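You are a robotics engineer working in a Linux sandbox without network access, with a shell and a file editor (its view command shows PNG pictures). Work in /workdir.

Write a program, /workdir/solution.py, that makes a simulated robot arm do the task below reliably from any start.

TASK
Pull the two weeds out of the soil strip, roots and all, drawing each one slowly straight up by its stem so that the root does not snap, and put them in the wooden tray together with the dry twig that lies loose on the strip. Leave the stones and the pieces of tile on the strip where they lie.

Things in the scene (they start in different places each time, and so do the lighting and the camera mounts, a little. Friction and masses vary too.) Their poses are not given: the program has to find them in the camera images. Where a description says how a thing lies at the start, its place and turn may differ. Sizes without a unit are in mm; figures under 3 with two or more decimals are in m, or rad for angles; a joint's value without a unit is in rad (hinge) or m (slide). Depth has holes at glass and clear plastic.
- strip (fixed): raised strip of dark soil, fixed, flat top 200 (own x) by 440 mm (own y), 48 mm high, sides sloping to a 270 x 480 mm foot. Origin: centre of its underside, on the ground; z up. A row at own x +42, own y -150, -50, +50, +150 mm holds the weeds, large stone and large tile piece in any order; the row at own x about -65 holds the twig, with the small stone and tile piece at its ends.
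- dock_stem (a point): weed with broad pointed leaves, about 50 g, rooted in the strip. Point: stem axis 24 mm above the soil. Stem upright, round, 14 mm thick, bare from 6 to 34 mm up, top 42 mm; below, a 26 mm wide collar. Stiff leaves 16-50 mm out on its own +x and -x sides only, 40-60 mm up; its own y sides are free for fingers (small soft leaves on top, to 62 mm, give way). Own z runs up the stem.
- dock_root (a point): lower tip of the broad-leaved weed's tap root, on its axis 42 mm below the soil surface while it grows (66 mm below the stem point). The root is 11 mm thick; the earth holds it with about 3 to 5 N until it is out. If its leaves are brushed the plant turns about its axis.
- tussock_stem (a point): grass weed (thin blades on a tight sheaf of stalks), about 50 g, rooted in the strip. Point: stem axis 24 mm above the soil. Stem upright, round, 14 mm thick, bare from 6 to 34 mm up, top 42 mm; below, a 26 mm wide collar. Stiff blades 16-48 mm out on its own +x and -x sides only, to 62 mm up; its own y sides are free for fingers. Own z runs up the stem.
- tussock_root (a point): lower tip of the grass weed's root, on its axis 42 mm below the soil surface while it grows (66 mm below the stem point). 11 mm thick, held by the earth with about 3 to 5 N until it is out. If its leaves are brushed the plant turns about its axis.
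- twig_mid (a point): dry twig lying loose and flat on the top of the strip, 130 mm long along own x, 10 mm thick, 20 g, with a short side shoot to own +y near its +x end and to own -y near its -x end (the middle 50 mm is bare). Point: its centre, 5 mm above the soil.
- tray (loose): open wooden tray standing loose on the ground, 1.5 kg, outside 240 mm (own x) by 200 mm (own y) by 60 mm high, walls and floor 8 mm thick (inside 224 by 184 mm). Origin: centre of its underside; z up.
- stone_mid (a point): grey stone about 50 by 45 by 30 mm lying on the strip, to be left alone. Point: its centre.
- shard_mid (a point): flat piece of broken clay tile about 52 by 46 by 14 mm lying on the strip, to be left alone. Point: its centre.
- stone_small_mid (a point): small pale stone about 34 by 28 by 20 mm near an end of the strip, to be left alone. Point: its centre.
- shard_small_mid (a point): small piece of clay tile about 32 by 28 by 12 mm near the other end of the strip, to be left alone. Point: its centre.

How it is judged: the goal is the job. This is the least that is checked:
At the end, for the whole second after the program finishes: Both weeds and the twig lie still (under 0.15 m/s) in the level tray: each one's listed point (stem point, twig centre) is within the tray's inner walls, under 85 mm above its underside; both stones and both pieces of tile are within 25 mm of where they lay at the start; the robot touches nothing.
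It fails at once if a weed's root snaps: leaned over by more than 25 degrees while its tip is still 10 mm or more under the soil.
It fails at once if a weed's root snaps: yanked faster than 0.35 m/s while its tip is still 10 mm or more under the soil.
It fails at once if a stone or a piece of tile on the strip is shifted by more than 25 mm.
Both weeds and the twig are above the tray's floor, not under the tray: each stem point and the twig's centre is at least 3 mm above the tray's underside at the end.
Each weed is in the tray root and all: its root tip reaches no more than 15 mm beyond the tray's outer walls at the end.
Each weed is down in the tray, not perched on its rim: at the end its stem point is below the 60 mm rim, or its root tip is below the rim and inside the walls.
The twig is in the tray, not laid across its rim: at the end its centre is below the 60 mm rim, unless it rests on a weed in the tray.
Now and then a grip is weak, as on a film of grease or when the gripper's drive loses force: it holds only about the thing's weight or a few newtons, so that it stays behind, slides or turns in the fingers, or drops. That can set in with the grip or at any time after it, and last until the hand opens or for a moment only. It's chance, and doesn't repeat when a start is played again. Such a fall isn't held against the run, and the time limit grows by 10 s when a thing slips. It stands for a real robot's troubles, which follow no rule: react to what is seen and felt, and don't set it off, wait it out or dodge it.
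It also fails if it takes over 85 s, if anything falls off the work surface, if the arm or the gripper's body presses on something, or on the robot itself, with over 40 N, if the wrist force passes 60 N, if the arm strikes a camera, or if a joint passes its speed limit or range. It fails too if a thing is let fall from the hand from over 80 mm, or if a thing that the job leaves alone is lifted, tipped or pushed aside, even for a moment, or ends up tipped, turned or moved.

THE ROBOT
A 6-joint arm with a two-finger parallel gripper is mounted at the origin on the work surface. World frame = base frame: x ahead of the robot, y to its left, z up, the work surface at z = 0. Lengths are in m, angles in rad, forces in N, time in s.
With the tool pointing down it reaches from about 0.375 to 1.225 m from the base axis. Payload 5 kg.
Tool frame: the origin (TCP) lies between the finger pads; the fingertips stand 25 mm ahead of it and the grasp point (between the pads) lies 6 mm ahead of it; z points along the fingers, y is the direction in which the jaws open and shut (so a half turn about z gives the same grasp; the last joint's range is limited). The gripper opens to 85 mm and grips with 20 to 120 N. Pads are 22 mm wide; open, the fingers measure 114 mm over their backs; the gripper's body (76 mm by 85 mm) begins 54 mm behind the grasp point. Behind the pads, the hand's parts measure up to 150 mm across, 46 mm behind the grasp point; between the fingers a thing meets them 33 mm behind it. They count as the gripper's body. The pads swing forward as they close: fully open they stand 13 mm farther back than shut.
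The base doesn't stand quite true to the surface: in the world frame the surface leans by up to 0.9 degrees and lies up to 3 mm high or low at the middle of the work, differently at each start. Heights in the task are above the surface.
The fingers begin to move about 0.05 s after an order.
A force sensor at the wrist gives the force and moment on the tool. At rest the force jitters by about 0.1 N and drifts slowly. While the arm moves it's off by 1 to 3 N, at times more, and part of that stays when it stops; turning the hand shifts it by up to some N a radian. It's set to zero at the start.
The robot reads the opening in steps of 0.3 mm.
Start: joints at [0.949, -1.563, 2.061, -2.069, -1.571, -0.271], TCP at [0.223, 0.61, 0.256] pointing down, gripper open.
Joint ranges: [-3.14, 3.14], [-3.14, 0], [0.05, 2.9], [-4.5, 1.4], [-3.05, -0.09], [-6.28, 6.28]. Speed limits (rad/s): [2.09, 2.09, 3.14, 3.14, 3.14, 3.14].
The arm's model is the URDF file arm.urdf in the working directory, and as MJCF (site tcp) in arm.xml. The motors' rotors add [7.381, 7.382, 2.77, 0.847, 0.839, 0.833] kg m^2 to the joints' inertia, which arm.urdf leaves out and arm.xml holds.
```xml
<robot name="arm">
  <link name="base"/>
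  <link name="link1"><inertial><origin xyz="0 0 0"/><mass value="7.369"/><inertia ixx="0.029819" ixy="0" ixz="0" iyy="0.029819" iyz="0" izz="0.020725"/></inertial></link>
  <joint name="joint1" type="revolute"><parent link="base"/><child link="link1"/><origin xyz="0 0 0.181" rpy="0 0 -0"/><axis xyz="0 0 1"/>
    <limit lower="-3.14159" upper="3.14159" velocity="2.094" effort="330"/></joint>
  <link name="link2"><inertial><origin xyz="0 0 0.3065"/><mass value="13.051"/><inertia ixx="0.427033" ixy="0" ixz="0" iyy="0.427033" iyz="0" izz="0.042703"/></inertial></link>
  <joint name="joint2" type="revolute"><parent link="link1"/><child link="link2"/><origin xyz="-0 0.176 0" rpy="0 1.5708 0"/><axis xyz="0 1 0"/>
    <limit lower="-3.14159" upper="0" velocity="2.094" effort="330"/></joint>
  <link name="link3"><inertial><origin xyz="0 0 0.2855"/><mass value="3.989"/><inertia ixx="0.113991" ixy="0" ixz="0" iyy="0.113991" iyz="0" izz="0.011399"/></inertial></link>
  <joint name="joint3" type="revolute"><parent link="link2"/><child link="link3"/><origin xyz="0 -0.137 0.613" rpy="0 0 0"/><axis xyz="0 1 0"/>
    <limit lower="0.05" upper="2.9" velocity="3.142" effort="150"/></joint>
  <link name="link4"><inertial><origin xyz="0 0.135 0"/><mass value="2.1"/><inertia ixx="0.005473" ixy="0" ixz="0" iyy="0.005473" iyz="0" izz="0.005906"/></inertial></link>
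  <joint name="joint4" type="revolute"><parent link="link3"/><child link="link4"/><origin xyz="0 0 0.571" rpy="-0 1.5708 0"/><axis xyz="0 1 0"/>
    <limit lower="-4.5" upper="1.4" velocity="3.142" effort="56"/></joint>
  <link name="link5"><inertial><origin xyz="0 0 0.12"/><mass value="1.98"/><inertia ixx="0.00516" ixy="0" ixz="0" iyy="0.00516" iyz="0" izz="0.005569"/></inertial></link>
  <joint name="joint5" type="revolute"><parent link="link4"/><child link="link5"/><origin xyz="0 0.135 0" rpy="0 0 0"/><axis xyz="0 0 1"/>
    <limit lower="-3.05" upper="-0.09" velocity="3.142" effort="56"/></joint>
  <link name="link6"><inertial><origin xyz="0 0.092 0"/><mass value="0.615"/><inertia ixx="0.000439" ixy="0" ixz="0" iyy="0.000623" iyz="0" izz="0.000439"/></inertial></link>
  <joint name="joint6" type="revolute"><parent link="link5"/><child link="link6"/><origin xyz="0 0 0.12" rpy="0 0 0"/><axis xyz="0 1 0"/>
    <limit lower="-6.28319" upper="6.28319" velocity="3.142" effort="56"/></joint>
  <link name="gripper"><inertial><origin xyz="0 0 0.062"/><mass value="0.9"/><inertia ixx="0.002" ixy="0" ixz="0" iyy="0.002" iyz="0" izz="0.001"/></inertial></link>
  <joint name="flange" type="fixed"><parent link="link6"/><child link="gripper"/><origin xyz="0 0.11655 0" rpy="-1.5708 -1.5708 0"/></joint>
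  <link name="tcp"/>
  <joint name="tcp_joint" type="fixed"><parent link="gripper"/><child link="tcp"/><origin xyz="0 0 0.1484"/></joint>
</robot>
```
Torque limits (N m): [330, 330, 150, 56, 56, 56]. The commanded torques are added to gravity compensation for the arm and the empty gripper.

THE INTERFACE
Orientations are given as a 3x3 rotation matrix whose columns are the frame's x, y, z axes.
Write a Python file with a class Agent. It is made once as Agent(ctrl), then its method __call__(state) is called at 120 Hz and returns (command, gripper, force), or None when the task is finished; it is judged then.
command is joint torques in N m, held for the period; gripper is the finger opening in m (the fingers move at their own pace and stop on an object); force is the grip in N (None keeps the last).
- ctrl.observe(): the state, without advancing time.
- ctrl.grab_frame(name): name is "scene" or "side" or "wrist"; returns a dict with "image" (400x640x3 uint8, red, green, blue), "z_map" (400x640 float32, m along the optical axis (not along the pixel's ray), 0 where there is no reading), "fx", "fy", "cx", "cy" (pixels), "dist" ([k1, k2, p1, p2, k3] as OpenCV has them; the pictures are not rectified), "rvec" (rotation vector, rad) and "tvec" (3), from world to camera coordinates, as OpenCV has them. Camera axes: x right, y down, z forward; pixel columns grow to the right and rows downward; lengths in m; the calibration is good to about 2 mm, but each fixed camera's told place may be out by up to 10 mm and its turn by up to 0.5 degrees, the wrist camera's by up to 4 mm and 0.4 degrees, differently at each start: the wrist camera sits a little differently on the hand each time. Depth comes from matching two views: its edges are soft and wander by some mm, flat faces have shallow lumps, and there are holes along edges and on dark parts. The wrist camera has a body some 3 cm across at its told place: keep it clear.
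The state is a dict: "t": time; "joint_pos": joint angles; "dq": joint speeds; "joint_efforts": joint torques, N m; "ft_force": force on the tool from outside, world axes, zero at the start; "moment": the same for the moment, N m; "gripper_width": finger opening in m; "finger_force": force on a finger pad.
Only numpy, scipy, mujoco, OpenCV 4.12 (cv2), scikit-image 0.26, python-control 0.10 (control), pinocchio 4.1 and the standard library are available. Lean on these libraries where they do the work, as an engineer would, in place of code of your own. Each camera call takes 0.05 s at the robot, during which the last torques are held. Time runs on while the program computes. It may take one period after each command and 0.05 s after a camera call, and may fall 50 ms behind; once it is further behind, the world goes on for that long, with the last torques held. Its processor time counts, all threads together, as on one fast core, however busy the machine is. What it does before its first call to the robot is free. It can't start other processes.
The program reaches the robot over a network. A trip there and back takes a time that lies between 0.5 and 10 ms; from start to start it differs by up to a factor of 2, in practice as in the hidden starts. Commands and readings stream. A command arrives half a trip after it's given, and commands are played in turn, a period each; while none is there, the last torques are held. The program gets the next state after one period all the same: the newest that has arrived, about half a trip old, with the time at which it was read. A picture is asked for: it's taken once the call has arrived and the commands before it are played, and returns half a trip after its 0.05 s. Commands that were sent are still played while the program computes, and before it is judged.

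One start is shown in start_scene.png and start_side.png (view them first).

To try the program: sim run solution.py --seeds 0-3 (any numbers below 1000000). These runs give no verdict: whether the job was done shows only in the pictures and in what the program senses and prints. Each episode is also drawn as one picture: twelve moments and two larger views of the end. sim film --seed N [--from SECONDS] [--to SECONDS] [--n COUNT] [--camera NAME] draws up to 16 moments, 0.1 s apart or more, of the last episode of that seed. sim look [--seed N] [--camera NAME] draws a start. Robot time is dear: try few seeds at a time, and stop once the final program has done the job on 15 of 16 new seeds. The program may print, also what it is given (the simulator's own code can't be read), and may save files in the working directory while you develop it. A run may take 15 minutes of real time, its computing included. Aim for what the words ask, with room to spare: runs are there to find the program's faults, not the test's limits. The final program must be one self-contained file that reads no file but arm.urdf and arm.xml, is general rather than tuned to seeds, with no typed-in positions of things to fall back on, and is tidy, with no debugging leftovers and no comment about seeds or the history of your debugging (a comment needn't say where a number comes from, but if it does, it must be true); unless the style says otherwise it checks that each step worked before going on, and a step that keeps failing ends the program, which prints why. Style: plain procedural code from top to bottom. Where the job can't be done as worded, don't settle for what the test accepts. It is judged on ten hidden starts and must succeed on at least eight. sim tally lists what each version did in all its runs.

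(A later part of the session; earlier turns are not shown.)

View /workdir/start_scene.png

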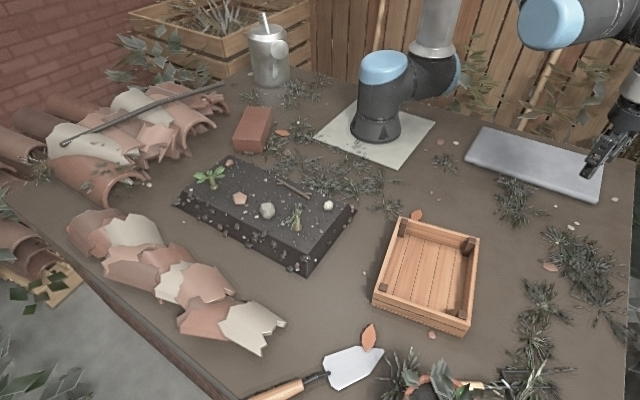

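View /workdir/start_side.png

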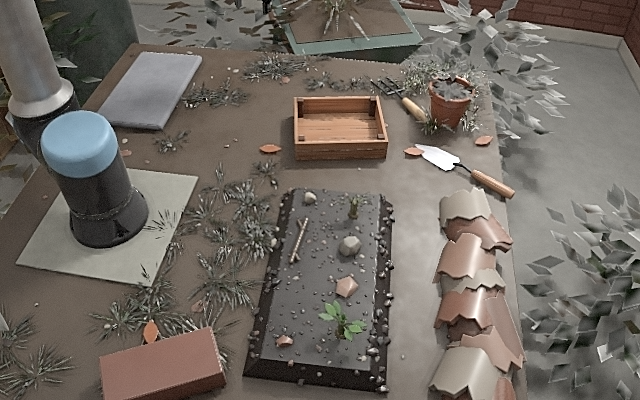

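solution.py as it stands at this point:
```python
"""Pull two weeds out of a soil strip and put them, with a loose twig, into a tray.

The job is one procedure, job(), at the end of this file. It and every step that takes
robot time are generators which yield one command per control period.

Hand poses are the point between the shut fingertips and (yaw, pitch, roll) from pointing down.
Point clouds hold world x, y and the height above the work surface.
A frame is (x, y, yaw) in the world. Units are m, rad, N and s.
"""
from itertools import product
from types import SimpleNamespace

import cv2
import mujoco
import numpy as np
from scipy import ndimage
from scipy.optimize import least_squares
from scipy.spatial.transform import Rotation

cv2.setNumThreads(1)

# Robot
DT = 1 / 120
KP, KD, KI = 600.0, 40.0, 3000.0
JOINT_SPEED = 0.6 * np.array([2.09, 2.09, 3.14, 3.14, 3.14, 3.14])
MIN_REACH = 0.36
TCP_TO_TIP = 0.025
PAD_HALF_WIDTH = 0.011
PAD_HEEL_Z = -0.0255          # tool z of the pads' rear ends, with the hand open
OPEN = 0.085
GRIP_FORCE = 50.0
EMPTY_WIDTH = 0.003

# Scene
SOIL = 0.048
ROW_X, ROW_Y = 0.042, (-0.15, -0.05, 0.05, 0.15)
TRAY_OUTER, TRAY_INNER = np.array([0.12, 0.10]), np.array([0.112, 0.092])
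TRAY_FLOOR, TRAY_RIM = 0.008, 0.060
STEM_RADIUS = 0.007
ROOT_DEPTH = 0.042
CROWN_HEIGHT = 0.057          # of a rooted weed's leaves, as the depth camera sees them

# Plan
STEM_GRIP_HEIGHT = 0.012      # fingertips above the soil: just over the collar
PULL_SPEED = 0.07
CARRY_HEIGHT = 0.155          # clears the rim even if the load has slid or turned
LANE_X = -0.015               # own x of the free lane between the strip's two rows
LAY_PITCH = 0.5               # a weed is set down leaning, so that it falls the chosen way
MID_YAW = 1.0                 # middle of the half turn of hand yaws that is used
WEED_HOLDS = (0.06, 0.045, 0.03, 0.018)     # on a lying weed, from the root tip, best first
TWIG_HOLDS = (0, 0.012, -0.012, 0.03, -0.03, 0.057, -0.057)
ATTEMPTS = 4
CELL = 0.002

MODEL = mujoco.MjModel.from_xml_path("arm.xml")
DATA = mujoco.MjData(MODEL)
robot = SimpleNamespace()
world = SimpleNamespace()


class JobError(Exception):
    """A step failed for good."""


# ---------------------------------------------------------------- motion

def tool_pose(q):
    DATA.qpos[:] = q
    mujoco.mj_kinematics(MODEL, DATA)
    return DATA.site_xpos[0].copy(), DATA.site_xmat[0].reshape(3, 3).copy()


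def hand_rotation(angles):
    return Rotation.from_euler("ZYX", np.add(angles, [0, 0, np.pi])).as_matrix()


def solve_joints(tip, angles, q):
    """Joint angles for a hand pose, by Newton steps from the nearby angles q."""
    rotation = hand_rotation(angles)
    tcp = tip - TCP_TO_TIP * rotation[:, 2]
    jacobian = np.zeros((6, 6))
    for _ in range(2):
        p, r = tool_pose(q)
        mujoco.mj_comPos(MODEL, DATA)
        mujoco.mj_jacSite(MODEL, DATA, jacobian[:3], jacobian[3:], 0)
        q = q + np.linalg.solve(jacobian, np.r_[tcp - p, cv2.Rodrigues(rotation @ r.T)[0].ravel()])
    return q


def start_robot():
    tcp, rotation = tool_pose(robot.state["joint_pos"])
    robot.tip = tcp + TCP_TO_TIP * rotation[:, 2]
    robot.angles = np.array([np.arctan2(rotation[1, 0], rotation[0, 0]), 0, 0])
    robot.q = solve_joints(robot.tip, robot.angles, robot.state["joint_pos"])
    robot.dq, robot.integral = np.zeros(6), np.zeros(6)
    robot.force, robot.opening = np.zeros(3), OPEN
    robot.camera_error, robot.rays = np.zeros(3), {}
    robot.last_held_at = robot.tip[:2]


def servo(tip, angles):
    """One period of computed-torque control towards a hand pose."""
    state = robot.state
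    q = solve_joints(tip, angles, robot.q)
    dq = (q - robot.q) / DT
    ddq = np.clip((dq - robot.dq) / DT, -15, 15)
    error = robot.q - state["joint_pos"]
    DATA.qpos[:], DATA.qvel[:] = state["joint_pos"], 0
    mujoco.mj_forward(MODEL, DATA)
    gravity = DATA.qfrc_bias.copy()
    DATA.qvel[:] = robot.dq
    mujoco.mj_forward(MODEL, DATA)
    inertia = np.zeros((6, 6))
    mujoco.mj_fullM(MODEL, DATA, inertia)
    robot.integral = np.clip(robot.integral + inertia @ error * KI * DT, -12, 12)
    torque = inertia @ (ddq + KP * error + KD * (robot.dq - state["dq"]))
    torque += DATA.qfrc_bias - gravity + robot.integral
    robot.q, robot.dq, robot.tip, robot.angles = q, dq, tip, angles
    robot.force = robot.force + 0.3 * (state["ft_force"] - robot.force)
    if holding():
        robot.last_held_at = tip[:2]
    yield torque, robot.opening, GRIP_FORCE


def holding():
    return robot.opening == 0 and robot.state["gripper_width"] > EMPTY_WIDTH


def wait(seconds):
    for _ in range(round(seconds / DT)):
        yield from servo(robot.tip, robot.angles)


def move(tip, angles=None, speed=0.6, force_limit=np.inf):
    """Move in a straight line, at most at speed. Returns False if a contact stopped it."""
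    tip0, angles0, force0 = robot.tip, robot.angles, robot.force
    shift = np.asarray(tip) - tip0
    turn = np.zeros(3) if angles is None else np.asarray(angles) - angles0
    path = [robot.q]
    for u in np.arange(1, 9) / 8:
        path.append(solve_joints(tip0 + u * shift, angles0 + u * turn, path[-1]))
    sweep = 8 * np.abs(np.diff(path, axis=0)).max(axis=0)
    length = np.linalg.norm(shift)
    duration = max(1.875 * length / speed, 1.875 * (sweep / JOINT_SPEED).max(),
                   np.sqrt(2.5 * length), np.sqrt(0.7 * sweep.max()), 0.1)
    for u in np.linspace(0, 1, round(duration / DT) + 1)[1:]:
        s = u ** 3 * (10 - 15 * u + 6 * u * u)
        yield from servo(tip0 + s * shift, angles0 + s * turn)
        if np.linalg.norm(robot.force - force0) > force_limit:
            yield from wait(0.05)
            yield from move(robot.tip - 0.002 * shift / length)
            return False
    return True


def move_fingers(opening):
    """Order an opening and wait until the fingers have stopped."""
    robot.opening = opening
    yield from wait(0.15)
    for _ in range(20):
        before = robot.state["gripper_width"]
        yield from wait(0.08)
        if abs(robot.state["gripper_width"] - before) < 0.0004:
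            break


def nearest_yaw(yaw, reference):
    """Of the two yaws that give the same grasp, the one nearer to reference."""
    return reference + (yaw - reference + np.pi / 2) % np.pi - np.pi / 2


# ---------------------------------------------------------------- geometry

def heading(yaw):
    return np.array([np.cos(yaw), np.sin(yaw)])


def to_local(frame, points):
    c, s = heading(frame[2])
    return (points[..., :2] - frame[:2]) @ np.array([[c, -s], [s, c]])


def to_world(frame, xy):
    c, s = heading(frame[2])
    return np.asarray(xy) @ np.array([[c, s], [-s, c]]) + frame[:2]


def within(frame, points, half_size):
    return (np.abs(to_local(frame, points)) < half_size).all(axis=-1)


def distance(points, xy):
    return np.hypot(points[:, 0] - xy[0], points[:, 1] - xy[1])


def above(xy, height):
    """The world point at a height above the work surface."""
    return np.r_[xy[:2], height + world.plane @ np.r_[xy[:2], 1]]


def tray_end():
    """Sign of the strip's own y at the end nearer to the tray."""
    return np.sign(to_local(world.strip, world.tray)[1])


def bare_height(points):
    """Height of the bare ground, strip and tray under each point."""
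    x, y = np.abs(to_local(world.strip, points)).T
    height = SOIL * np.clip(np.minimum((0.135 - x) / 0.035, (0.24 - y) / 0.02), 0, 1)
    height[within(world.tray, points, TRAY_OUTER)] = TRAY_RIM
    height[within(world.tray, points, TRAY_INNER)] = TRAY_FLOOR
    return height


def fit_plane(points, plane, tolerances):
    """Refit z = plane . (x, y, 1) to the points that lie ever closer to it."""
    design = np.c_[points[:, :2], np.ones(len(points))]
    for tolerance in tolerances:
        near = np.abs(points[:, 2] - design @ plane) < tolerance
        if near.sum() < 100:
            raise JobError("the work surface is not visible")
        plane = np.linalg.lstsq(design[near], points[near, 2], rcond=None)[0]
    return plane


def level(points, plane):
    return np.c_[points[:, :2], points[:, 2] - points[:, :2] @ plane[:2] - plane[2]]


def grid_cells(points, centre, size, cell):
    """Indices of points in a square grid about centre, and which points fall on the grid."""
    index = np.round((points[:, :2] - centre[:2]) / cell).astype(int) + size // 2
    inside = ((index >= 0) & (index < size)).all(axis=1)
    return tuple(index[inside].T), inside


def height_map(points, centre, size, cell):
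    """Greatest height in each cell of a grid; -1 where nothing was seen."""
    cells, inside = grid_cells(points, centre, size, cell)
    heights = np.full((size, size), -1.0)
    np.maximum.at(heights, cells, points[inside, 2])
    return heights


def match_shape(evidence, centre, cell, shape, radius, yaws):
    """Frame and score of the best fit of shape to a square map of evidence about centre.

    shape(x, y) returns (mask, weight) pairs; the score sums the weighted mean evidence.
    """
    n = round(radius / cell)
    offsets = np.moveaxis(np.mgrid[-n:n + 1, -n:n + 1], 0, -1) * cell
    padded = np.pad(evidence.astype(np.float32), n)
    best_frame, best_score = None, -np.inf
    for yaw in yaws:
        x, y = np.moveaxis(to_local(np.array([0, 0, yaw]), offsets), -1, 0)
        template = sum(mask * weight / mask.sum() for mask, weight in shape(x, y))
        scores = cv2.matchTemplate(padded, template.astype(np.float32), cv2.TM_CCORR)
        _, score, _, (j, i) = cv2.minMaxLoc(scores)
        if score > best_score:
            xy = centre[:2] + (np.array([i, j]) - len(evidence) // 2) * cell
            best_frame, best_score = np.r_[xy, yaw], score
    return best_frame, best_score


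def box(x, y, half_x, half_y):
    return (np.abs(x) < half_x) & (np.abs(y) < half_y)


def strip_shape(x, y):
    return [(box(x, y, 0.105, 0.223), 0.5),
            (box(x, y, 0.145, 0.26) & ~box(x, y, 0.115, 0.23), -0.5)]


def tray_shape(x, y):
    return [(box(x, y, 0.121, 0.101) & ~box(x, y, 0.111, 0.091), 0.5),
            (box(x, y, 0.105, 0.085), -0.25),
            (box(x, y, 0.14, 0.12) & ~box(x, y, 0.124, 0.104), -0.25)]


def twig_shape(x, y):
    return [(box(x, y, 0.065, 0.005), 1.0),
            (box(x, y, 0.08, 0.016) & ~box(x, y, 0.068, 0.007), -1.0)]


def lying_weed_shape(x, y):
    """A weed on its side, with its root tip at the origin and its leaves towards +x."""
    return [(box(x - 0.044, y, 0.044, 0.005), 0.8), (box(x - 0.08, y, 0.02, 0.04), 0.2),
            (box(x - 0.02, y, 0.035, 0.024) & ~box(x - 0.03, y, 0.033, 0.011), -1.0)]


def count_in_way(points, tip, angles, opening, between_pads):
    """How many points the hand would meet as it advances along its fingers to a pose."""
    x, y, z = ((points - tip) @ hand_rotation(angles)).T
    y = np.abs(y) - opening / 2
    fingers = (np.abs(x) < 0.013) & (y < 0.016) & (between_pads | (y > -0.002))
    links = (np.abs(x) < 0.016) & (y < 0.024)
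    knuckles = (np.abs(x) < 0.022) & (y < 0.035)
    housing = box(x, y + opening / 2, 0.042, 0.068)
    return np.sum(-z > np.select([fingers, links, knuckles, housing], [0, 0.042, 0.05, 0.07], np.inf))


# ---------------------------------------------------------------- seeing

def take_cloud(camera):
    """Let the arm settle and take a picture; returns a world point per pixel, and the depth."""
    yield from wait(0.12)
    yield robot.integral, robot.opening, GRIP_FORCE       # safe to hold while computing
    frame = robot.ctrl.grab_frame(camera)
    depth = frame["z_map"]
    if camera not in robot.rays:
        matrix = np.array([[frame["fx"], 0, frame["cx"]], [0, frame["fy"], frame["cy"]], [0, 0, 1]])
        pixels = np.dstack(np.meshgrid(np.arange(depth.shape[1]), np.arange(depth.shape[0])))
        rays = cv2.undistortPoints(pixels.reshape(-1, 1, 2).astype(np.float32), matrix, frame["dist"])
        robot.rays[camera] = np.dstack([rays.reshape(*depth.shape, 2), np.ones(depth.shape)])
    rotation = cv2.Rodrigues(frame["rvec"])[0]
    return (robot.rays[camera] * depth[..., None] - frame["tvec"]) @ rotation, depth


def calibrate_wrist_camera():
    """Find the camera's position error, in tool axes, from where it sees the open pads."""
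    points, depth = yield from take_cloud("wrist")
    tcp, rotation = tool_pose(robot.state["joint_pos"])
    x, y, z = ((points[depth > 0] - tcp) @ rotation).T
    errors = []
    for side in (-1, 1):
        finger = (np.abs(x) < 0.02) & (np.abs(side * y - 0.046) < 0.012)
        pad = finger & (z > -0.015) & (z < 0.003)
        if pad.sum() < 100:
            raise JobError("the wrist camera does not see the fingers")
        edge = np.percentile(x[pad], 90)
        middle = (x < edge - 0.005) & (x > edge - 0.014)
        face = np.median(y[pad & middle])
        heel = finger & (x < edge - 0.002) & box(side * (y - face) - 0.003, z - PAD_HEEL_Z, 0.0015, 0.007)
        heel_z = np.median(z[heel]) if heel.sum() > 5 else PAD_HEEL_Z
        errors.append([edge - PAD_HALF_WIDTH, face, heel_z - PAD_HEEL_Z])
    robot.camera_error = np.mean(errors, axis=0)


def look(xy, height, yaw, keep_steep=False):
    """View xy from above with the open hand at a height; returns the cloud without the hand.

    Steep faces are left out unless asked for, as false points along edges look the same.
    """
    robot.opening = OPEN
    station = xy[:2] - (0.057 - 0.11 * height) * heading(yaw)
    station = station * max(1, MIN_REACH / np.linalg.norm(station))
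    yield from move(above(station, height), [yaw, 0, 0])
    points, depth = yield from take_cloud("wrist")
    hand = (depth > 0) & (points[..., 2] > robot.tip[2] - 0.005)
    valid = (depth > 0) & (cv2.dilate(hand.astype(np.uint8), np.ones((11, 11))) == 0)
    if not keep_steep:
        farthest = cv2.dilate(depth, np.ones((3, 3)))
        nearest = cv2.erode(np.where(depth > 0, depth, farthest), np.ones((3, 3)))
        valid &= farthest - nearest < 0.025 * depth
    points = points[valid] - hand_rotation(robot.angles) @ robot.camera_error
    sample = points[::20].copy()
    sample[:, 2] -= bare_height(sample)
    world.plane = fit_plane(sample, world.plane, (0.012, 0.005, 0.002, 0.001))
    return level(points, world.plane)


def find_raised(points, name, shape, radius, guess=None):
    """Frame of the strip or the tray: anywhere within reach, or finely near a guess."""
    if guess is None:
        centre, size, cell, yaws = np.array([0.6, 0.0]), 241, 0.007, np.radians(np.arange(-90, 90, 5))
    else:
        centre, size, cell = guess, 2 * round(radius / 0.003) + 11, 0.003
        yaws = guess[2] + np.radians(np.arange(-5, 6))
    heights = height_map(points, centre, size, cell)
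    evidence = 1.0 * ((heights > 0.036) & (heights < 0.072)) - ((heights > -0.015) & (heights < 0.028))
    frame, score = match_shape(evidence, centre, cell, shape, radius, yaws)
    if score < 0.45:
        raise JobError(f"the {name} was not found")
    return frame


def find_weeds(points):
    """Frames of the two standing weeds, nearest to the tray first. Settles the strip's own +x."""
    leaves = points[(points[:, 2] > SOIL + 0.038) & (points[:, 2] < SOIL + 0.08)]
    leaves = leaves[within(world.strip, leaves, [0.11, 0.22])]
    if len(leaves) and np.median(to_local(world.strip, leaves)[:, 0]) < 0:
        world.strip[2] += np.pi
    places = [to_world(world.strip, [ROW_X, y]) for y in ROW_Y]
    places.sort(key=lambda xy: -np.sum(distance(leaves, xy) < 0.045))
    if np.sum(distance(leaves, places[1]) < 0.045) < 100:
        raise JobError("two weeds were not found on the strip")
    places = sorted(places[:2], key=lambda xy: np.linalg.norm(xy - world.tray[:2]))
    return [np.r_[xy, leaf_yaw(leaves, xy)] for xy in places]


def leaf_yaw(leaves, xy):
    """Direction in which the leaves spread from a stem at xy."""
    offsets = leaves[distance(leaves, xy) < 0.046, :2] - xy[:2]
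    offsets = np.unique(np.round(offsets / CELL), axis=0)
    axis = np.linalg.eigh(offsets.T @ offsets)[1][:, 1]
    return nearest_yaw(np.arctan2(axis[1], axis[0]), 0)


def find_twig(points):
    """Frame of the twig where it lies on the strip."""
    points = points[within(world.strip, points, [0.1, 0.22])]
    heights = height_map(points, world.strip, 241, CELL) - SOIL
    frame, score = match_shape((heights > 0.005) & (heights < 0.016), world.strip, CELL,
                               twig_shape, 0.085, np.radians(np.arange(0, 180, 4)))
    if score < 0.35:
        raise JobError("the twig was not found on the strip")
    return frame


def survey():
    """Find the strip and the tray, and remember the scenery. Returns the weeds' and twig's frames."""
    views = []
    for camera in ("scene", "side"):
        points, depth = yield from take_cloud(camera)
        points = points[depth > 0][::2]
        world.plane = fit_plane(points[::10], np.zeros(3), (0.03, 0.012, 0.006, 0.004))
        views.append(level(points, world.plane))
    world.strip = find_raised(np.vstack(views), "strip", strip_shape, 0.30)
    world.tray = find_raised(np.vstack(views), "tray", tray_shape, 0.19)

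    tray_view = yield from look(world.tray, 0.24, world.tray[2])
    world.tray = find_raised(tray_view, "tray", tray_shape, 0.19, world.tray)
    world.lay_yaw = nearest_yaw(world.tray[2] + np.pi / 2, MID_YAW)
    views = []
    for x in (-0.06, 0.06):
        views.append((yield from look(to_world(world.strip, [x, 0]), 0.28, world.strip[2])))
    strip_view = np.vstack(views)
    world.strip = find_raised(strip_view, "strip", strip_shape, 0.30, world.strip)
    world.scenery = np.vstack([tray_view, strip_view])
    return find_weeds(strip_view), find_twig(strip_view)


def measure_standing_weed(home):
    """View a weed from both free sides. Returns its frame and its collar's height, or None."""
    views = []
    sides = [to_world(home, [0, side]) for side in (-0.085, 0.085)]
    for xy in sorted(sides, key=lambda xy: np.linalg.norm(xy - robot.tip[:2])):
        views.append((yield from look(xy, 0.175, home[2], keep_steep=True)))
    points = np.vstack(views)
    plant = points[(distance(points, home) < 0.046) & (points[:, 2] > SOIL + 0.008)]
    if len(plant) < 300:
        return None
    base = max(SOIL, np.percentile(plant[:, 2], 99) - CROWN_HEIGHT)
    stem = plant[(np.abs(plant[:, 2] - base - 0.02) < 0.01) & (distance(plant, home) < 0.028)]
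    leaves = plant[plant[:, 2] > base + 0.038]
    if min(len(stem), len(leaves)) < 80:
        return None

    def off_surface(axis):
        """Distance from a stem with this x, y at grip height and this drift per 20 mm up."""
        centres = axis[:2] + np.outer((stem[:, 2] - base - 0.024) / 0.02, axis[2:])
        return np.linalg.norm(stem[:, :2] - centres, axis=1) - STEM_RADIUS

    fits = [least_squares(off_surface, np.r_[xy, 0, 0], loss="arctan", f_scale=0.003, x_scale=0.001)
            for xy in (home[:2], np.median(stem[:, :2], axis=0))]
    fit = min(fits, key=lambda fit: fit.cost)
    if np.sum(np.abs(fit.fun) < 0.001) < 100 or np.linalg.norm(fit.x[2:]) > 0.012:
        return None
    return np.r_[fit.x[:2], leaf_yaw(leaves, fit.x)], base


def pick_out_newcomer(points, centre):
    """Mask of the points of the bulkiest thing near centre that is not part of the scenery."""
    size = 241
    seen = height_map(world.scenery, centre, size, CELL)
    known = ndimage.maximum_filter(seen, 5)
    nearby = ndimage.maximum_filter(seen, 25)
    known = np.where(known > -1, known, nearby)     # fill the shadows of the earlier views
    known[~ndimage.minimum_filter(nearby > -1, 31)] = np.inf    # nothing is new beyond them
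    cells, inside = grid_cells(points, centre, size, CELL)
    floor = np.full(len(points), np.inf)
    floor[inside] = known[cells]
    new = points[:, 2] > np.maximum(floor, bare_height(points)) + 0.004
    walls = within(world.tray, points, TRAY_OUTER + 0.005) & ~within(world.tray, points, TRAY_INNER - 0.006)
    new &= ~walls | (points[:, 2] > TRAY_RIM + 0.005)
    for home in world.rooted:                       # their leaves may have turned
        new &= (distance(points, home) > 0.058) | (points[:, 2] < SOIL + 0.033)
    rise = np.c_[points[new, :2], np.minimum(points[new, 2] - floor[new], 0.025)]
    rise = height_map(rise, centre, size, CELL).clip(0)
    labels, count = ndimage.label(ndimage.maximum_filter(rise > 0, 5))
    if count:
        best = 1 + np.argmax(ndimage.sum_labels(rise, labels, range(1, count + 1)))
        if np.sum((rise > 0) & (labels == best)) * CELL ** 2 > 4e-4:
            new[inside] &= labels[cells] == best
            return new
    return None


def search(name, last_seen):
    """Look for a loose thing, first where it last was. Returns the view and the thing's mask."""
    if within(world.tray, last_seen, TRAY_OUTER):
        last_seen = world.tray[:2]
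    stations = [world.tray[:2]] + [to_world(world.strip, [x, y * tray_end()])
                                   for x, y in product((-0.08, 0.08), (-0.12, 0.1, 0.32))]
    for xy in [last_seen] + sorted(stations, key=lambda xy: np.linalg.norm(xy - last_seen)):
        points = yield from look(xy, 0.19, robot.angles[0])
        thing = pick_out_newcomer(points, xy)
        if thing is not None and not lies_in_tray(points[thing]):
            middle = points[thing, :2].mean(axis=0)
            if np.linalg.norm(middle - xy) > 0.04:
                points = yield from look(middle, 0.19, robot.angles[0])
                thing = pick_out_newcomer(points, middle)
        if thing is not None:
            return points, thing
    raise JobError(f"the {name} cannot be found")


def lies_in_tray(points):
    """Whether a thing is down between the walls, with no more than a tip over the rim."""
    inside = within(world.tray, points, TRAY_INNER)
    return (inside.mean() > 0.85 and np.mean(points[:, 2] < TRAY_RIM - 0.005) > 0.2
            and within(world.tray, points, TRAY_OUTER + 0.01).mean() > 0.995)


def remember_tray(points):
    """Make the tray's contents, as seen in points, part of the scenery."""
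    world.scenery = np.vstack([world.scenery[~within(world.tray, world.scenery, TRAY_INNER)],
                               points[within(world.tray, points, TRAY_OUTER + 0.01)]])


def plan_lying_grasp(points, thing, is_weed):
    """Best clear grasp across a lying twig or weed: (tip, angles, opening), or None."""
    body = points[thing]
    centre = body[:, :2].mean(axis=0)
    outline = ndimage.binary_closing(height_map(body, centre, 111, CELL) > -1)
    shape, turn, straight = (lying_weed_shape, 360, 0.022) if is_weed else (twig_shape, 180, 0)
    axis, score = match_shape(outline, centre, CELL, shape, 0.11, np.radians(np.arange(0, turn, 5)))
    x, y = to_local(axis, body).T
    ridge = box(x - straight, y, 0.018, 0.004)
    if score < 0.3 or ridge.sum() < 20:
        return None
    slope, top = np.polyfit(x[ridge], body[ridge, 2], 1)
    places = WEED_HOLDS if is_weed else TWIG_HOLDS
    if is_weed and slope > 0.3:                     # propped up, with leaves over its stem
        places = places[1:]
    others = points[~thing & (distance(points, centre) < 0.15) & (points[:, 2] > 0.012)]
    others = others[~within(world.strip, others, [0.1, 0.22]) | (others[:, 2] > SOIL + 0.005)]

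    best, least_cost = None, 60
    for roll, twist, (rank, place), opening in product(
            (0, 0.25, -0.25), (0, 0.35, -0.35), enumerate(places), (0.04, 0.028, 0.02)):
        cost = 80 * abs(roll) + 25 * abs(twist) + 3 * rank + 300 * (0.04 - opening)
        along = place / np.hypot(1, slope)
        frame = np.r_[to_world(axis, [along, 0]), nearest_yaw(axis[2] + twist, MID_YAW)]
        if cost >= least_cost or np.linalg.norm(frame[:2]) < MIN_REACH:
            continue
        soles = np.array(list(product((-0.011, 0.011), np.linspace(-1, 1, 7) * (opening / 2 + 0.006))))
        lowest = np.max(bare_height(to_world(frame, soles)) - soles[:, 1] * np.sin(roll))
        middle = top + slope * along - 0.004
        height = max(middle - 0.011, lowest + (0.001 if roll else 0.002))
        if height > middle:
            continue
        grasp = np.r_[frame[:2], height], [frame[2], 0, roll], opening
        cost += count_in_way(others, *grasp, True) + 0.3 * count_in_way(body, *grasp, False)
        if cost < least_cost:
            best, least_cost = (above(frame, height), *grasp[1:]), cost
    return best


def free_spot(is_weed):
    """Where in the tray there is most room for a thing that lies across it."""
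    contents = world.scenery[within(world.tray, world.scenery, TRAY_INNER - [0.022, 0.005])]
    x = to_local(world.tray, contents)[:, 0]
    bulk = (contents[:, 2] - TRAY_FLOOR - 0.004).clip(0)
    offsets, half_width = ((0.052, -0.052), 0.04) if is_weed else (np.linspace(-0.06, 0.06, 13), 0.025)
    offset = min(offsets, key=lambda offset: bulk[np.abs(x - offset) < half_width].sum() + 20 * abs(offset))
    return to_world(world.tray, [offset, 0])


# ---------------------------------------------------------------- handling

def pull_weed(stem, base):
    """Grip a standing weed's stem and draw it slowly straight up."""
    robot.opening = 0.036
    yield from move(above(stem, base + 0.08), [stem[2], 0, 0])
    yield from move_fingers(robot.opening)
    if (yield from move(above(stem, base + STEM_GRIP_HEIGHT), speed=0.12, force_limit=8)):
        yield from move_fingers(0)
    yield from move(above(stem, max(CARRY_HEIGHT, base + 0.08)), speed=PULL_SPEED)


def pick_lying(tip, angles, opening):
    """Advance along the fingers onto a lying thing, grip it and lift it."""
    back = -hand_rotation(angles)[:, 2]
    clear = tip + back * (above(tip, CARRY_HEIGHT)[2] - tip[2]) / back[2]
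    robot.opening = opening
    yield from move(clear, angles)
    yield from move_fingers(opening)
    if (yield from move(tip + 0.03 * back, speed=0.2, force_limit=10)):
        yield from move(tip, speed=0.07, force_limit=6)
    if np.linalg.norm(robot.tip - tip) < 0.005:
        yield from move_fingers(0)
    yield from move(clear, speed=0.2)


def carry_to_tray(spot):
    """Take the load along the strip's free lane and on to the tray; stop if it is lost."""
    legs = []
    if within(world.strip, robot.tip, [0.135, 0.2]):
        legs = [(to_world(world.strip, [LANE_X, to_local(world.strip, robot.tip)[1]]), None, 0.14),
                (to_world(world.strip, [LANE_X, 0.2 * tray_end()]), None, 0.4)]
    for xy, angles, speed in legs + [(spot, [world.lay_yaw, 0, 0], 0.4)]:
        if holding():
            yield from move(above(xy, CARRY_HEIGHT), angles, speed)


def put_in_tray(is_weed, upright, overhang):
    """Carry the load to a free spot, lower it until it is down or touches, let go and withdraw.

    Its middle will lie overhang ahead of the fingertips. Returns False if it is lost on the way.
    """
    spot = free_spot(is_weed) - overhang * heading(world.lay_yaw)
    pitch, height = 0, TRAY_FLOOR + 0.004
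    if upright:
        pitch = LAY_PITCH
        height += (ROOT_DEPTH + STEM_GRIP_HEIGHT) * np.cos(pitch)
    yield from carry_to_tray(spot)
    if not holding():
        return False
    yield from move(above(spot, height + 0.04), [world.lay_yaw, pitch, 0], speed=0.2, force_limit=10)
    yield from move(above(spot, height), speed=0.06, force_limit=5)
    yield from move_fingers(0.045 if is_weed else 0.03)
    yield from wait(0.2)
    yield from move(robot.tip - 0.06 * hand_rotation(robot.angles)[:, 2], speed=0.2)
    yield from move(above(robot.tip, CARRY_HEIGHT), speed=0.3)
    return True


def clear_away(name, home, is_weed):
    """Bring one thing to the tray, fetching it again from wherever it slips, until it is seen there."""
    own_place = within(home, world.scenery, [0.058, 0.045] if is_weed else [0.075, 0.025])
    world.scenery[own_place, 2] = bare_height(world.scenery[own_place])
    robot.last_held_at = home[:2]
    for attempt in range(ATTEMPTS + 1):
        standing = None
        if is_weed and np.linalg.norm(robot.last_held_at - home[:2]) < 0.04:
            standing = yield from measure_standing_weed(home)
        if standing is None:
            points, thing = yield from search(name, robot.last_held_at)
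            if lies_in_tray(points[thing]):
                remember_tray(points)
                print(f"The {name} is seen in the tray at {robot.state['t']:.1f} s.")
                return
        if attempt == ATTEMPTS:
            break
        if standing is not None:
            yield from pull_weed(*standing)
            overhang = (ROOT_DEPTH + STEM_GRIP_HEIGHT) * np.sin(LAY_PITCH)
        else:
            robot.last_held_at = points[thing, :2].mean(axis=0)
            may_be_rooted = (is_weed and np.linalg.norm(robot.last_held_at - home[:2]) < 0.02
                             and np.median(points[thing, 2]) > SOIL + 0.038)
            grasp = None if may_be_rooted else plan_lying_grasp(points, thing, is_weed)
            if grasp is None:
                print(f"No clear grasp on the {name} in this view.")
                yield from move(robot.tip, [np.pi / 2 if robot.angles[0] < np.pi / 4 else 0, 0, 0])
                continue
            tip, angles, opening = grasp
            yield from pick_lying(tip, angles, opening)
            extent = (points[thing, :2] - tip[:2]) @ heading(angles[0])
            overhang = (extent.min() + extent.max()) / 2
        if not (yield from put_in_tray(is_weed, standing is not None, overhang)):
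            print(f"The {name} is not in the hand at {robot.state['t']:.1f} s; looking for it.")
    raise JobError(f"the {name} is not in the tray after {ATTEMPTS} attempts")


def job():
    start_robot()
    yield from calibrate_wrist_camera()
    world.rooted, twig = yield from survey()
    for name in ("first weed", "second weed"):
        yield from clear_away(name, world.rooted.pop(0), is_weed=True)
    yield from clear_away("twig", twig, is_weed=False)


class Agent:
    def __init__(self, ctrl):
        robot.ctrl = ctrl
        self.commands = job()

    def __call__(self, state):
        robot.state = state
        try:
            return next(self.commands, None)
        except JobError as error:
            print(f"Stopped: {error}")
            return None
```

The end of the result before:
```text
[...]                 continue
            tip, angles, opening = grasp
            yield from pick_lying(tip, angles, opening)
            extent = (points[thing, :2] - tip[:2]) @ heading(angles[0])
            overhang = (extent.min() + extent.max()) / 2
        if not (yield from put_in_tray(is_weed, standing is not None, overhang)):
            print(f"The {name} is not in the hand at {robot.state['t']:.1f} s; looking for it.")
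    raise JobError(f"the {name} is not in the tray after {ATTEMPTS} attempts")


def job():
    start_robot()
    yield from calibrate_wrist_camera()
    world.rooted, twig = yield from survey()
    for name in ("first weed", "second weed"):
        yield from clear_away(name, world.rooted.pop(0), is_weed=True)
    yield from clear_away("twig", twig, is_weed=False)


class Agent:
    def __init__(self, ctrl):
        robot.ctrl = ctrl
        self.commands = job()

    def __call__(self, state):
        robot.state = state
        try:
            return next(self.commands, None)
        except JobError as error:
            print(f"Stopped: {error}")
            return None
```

```bash
cd /workdir; python3 - <<'E'
s=open('solution.py').read()
def rep(a,b):
    global s
    assert s.count(a)==1,a
    s=s.replace(a,b)
rep('''        heel = finger & (x < edge - 0.002) & box(side * (y - face) - 0.003, z - PAD_HEEL_Z, 0.0015, 0.007)
''','''        heel = box(side * (y - face) - 0.003, z - PAD_HEEL_Z, 0.0015, 0.007)
        heel &= finger & (x < edge - 0.002)
''')
rep('''    robot.camera_error = np.mean(errors, axis=0)
''','''    robot.camera_error = np.mean(errors, axis=0)
    if not np.linalg.norm(robot.camera_error) < 0.01:
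        raise JobError("the wrist camera does not see the fingers where they should be")
''')
rep('''    walls = within(world.tray, points, TRAY_OUTER + 0.005) & ~within(world.tray, points, TRAY_INNER - 0.006)
''','''    walls = within(world.tray, points, TRAY_OUTER + 0.005)
    walls &= ~within(world.tray, points, TRAY_INNER - 0.006)
''')
rep('''    offset = min(offsets, key=lambda offset: bulk[np.abs(x - offset) < half_width].sum() + 20 * abs(offset))
    return to_world(world.tray, [offset, 0])''','''    costs = [bulk[np.abs(x - offset) < half_width].sum() + 20 * abs(offset) for offset in offsets]
    return to_world(world.tray, [offsets[np.argmin(costs)], 0])''')
open('solution.py','w').write(s)
E
cat > ends.py <<'E'
import sys,glob,cv2,numpy as np,os
rows=[]
for s in sys.argv[1:]:
    f=max(glob.glob(f'pics/film_*_{s}.png'),key=os.path.getmtime); im=cv2.imread(f)
    crop=lambda a:cv2.resize(a[60:190,50:260],(420,260),interpolation=cv2.INTER_CUBIC)
    pair=cv2.resize(np.vstack([crop(im[:225,:300]),crop(im[450:675,900:])]),(364,450))
    r=np.hstack([pair,im[675:1125]]); cv2.putText(r,s,(5,25),0,.9,(0,255,255),2); rows.append(r)
cv2.imwrite('m.png',np.vstack(rows))
E
sim run solution.py --seeds 100-103; python3 ends.py 100 101 102 103
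```

View /workdir/m.png

```text
seed 100: ran (46.74 s, 0.53 s of it while the program computed)
  peaks (forces smoothed over 0.04 s; joint_speed as a share of its limit): {'wrist_N': 3.83, 'joint_speed': 0.59}
  printed:
    The first weed is seen in the tray at 17.2 s.
    The second weed is seen in the tray at 32.1 s.
    The twig is seen in the tray at 45.3 s.
seed 101: ran (47.78 s, 0.52 s of it while the program computed)
  peaks (forces smoothed over 0.04 s; joint_speed as a share of its limit): {'wrist_N': 3.54, 'joint_speed': 0.6}
  printed:
    The first weed is seen in the tray at 18.0 s.
    The second weed is seen in the tray at 33.3 s.
    The twig is seen in the tray at 46.4 s.
seed 102: ran (52.63 s, 0.53 s of it while the program computed)
  peaks (forces smoothed over 0.04 s; joint_speed as a share of its limit): {'wrist_N': 6.24, 'joint_speed': 0.6}
  printed:
    The first weed is not in the hand at 10.9 s; looking for it.
    The first weed is seen in the tray at 23.5 s.
    The second weed is seen in the tray at 38.2 s.
    The twig is seen in the tray at 51.2 s.
seed 103: ran (44.82 s, 0.57 s of it while the program computed)
  peaks (forces smoothed over 0.04 s; joint_speed as a share of its limit): {'wrist_N': 3.74, 'joint_speed': 0.6}
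  printed:
    The first weed is seen in the tray at 17.1 s.
    The second weed is seen in the tray at 30.6 s.
    The twig is seen in the tray at 43.4 s.
seed 100 drawn, picture: /workdir/pics/film_21_100.png
seed 101 drawn, picture: /workdir/pics/film_21_101.png
seed 102 drawn, picture: /workdir/pics/film_21_102.png
seed 103 drawn, picture: /workdir/pics/film_21_103.png
4 run
```

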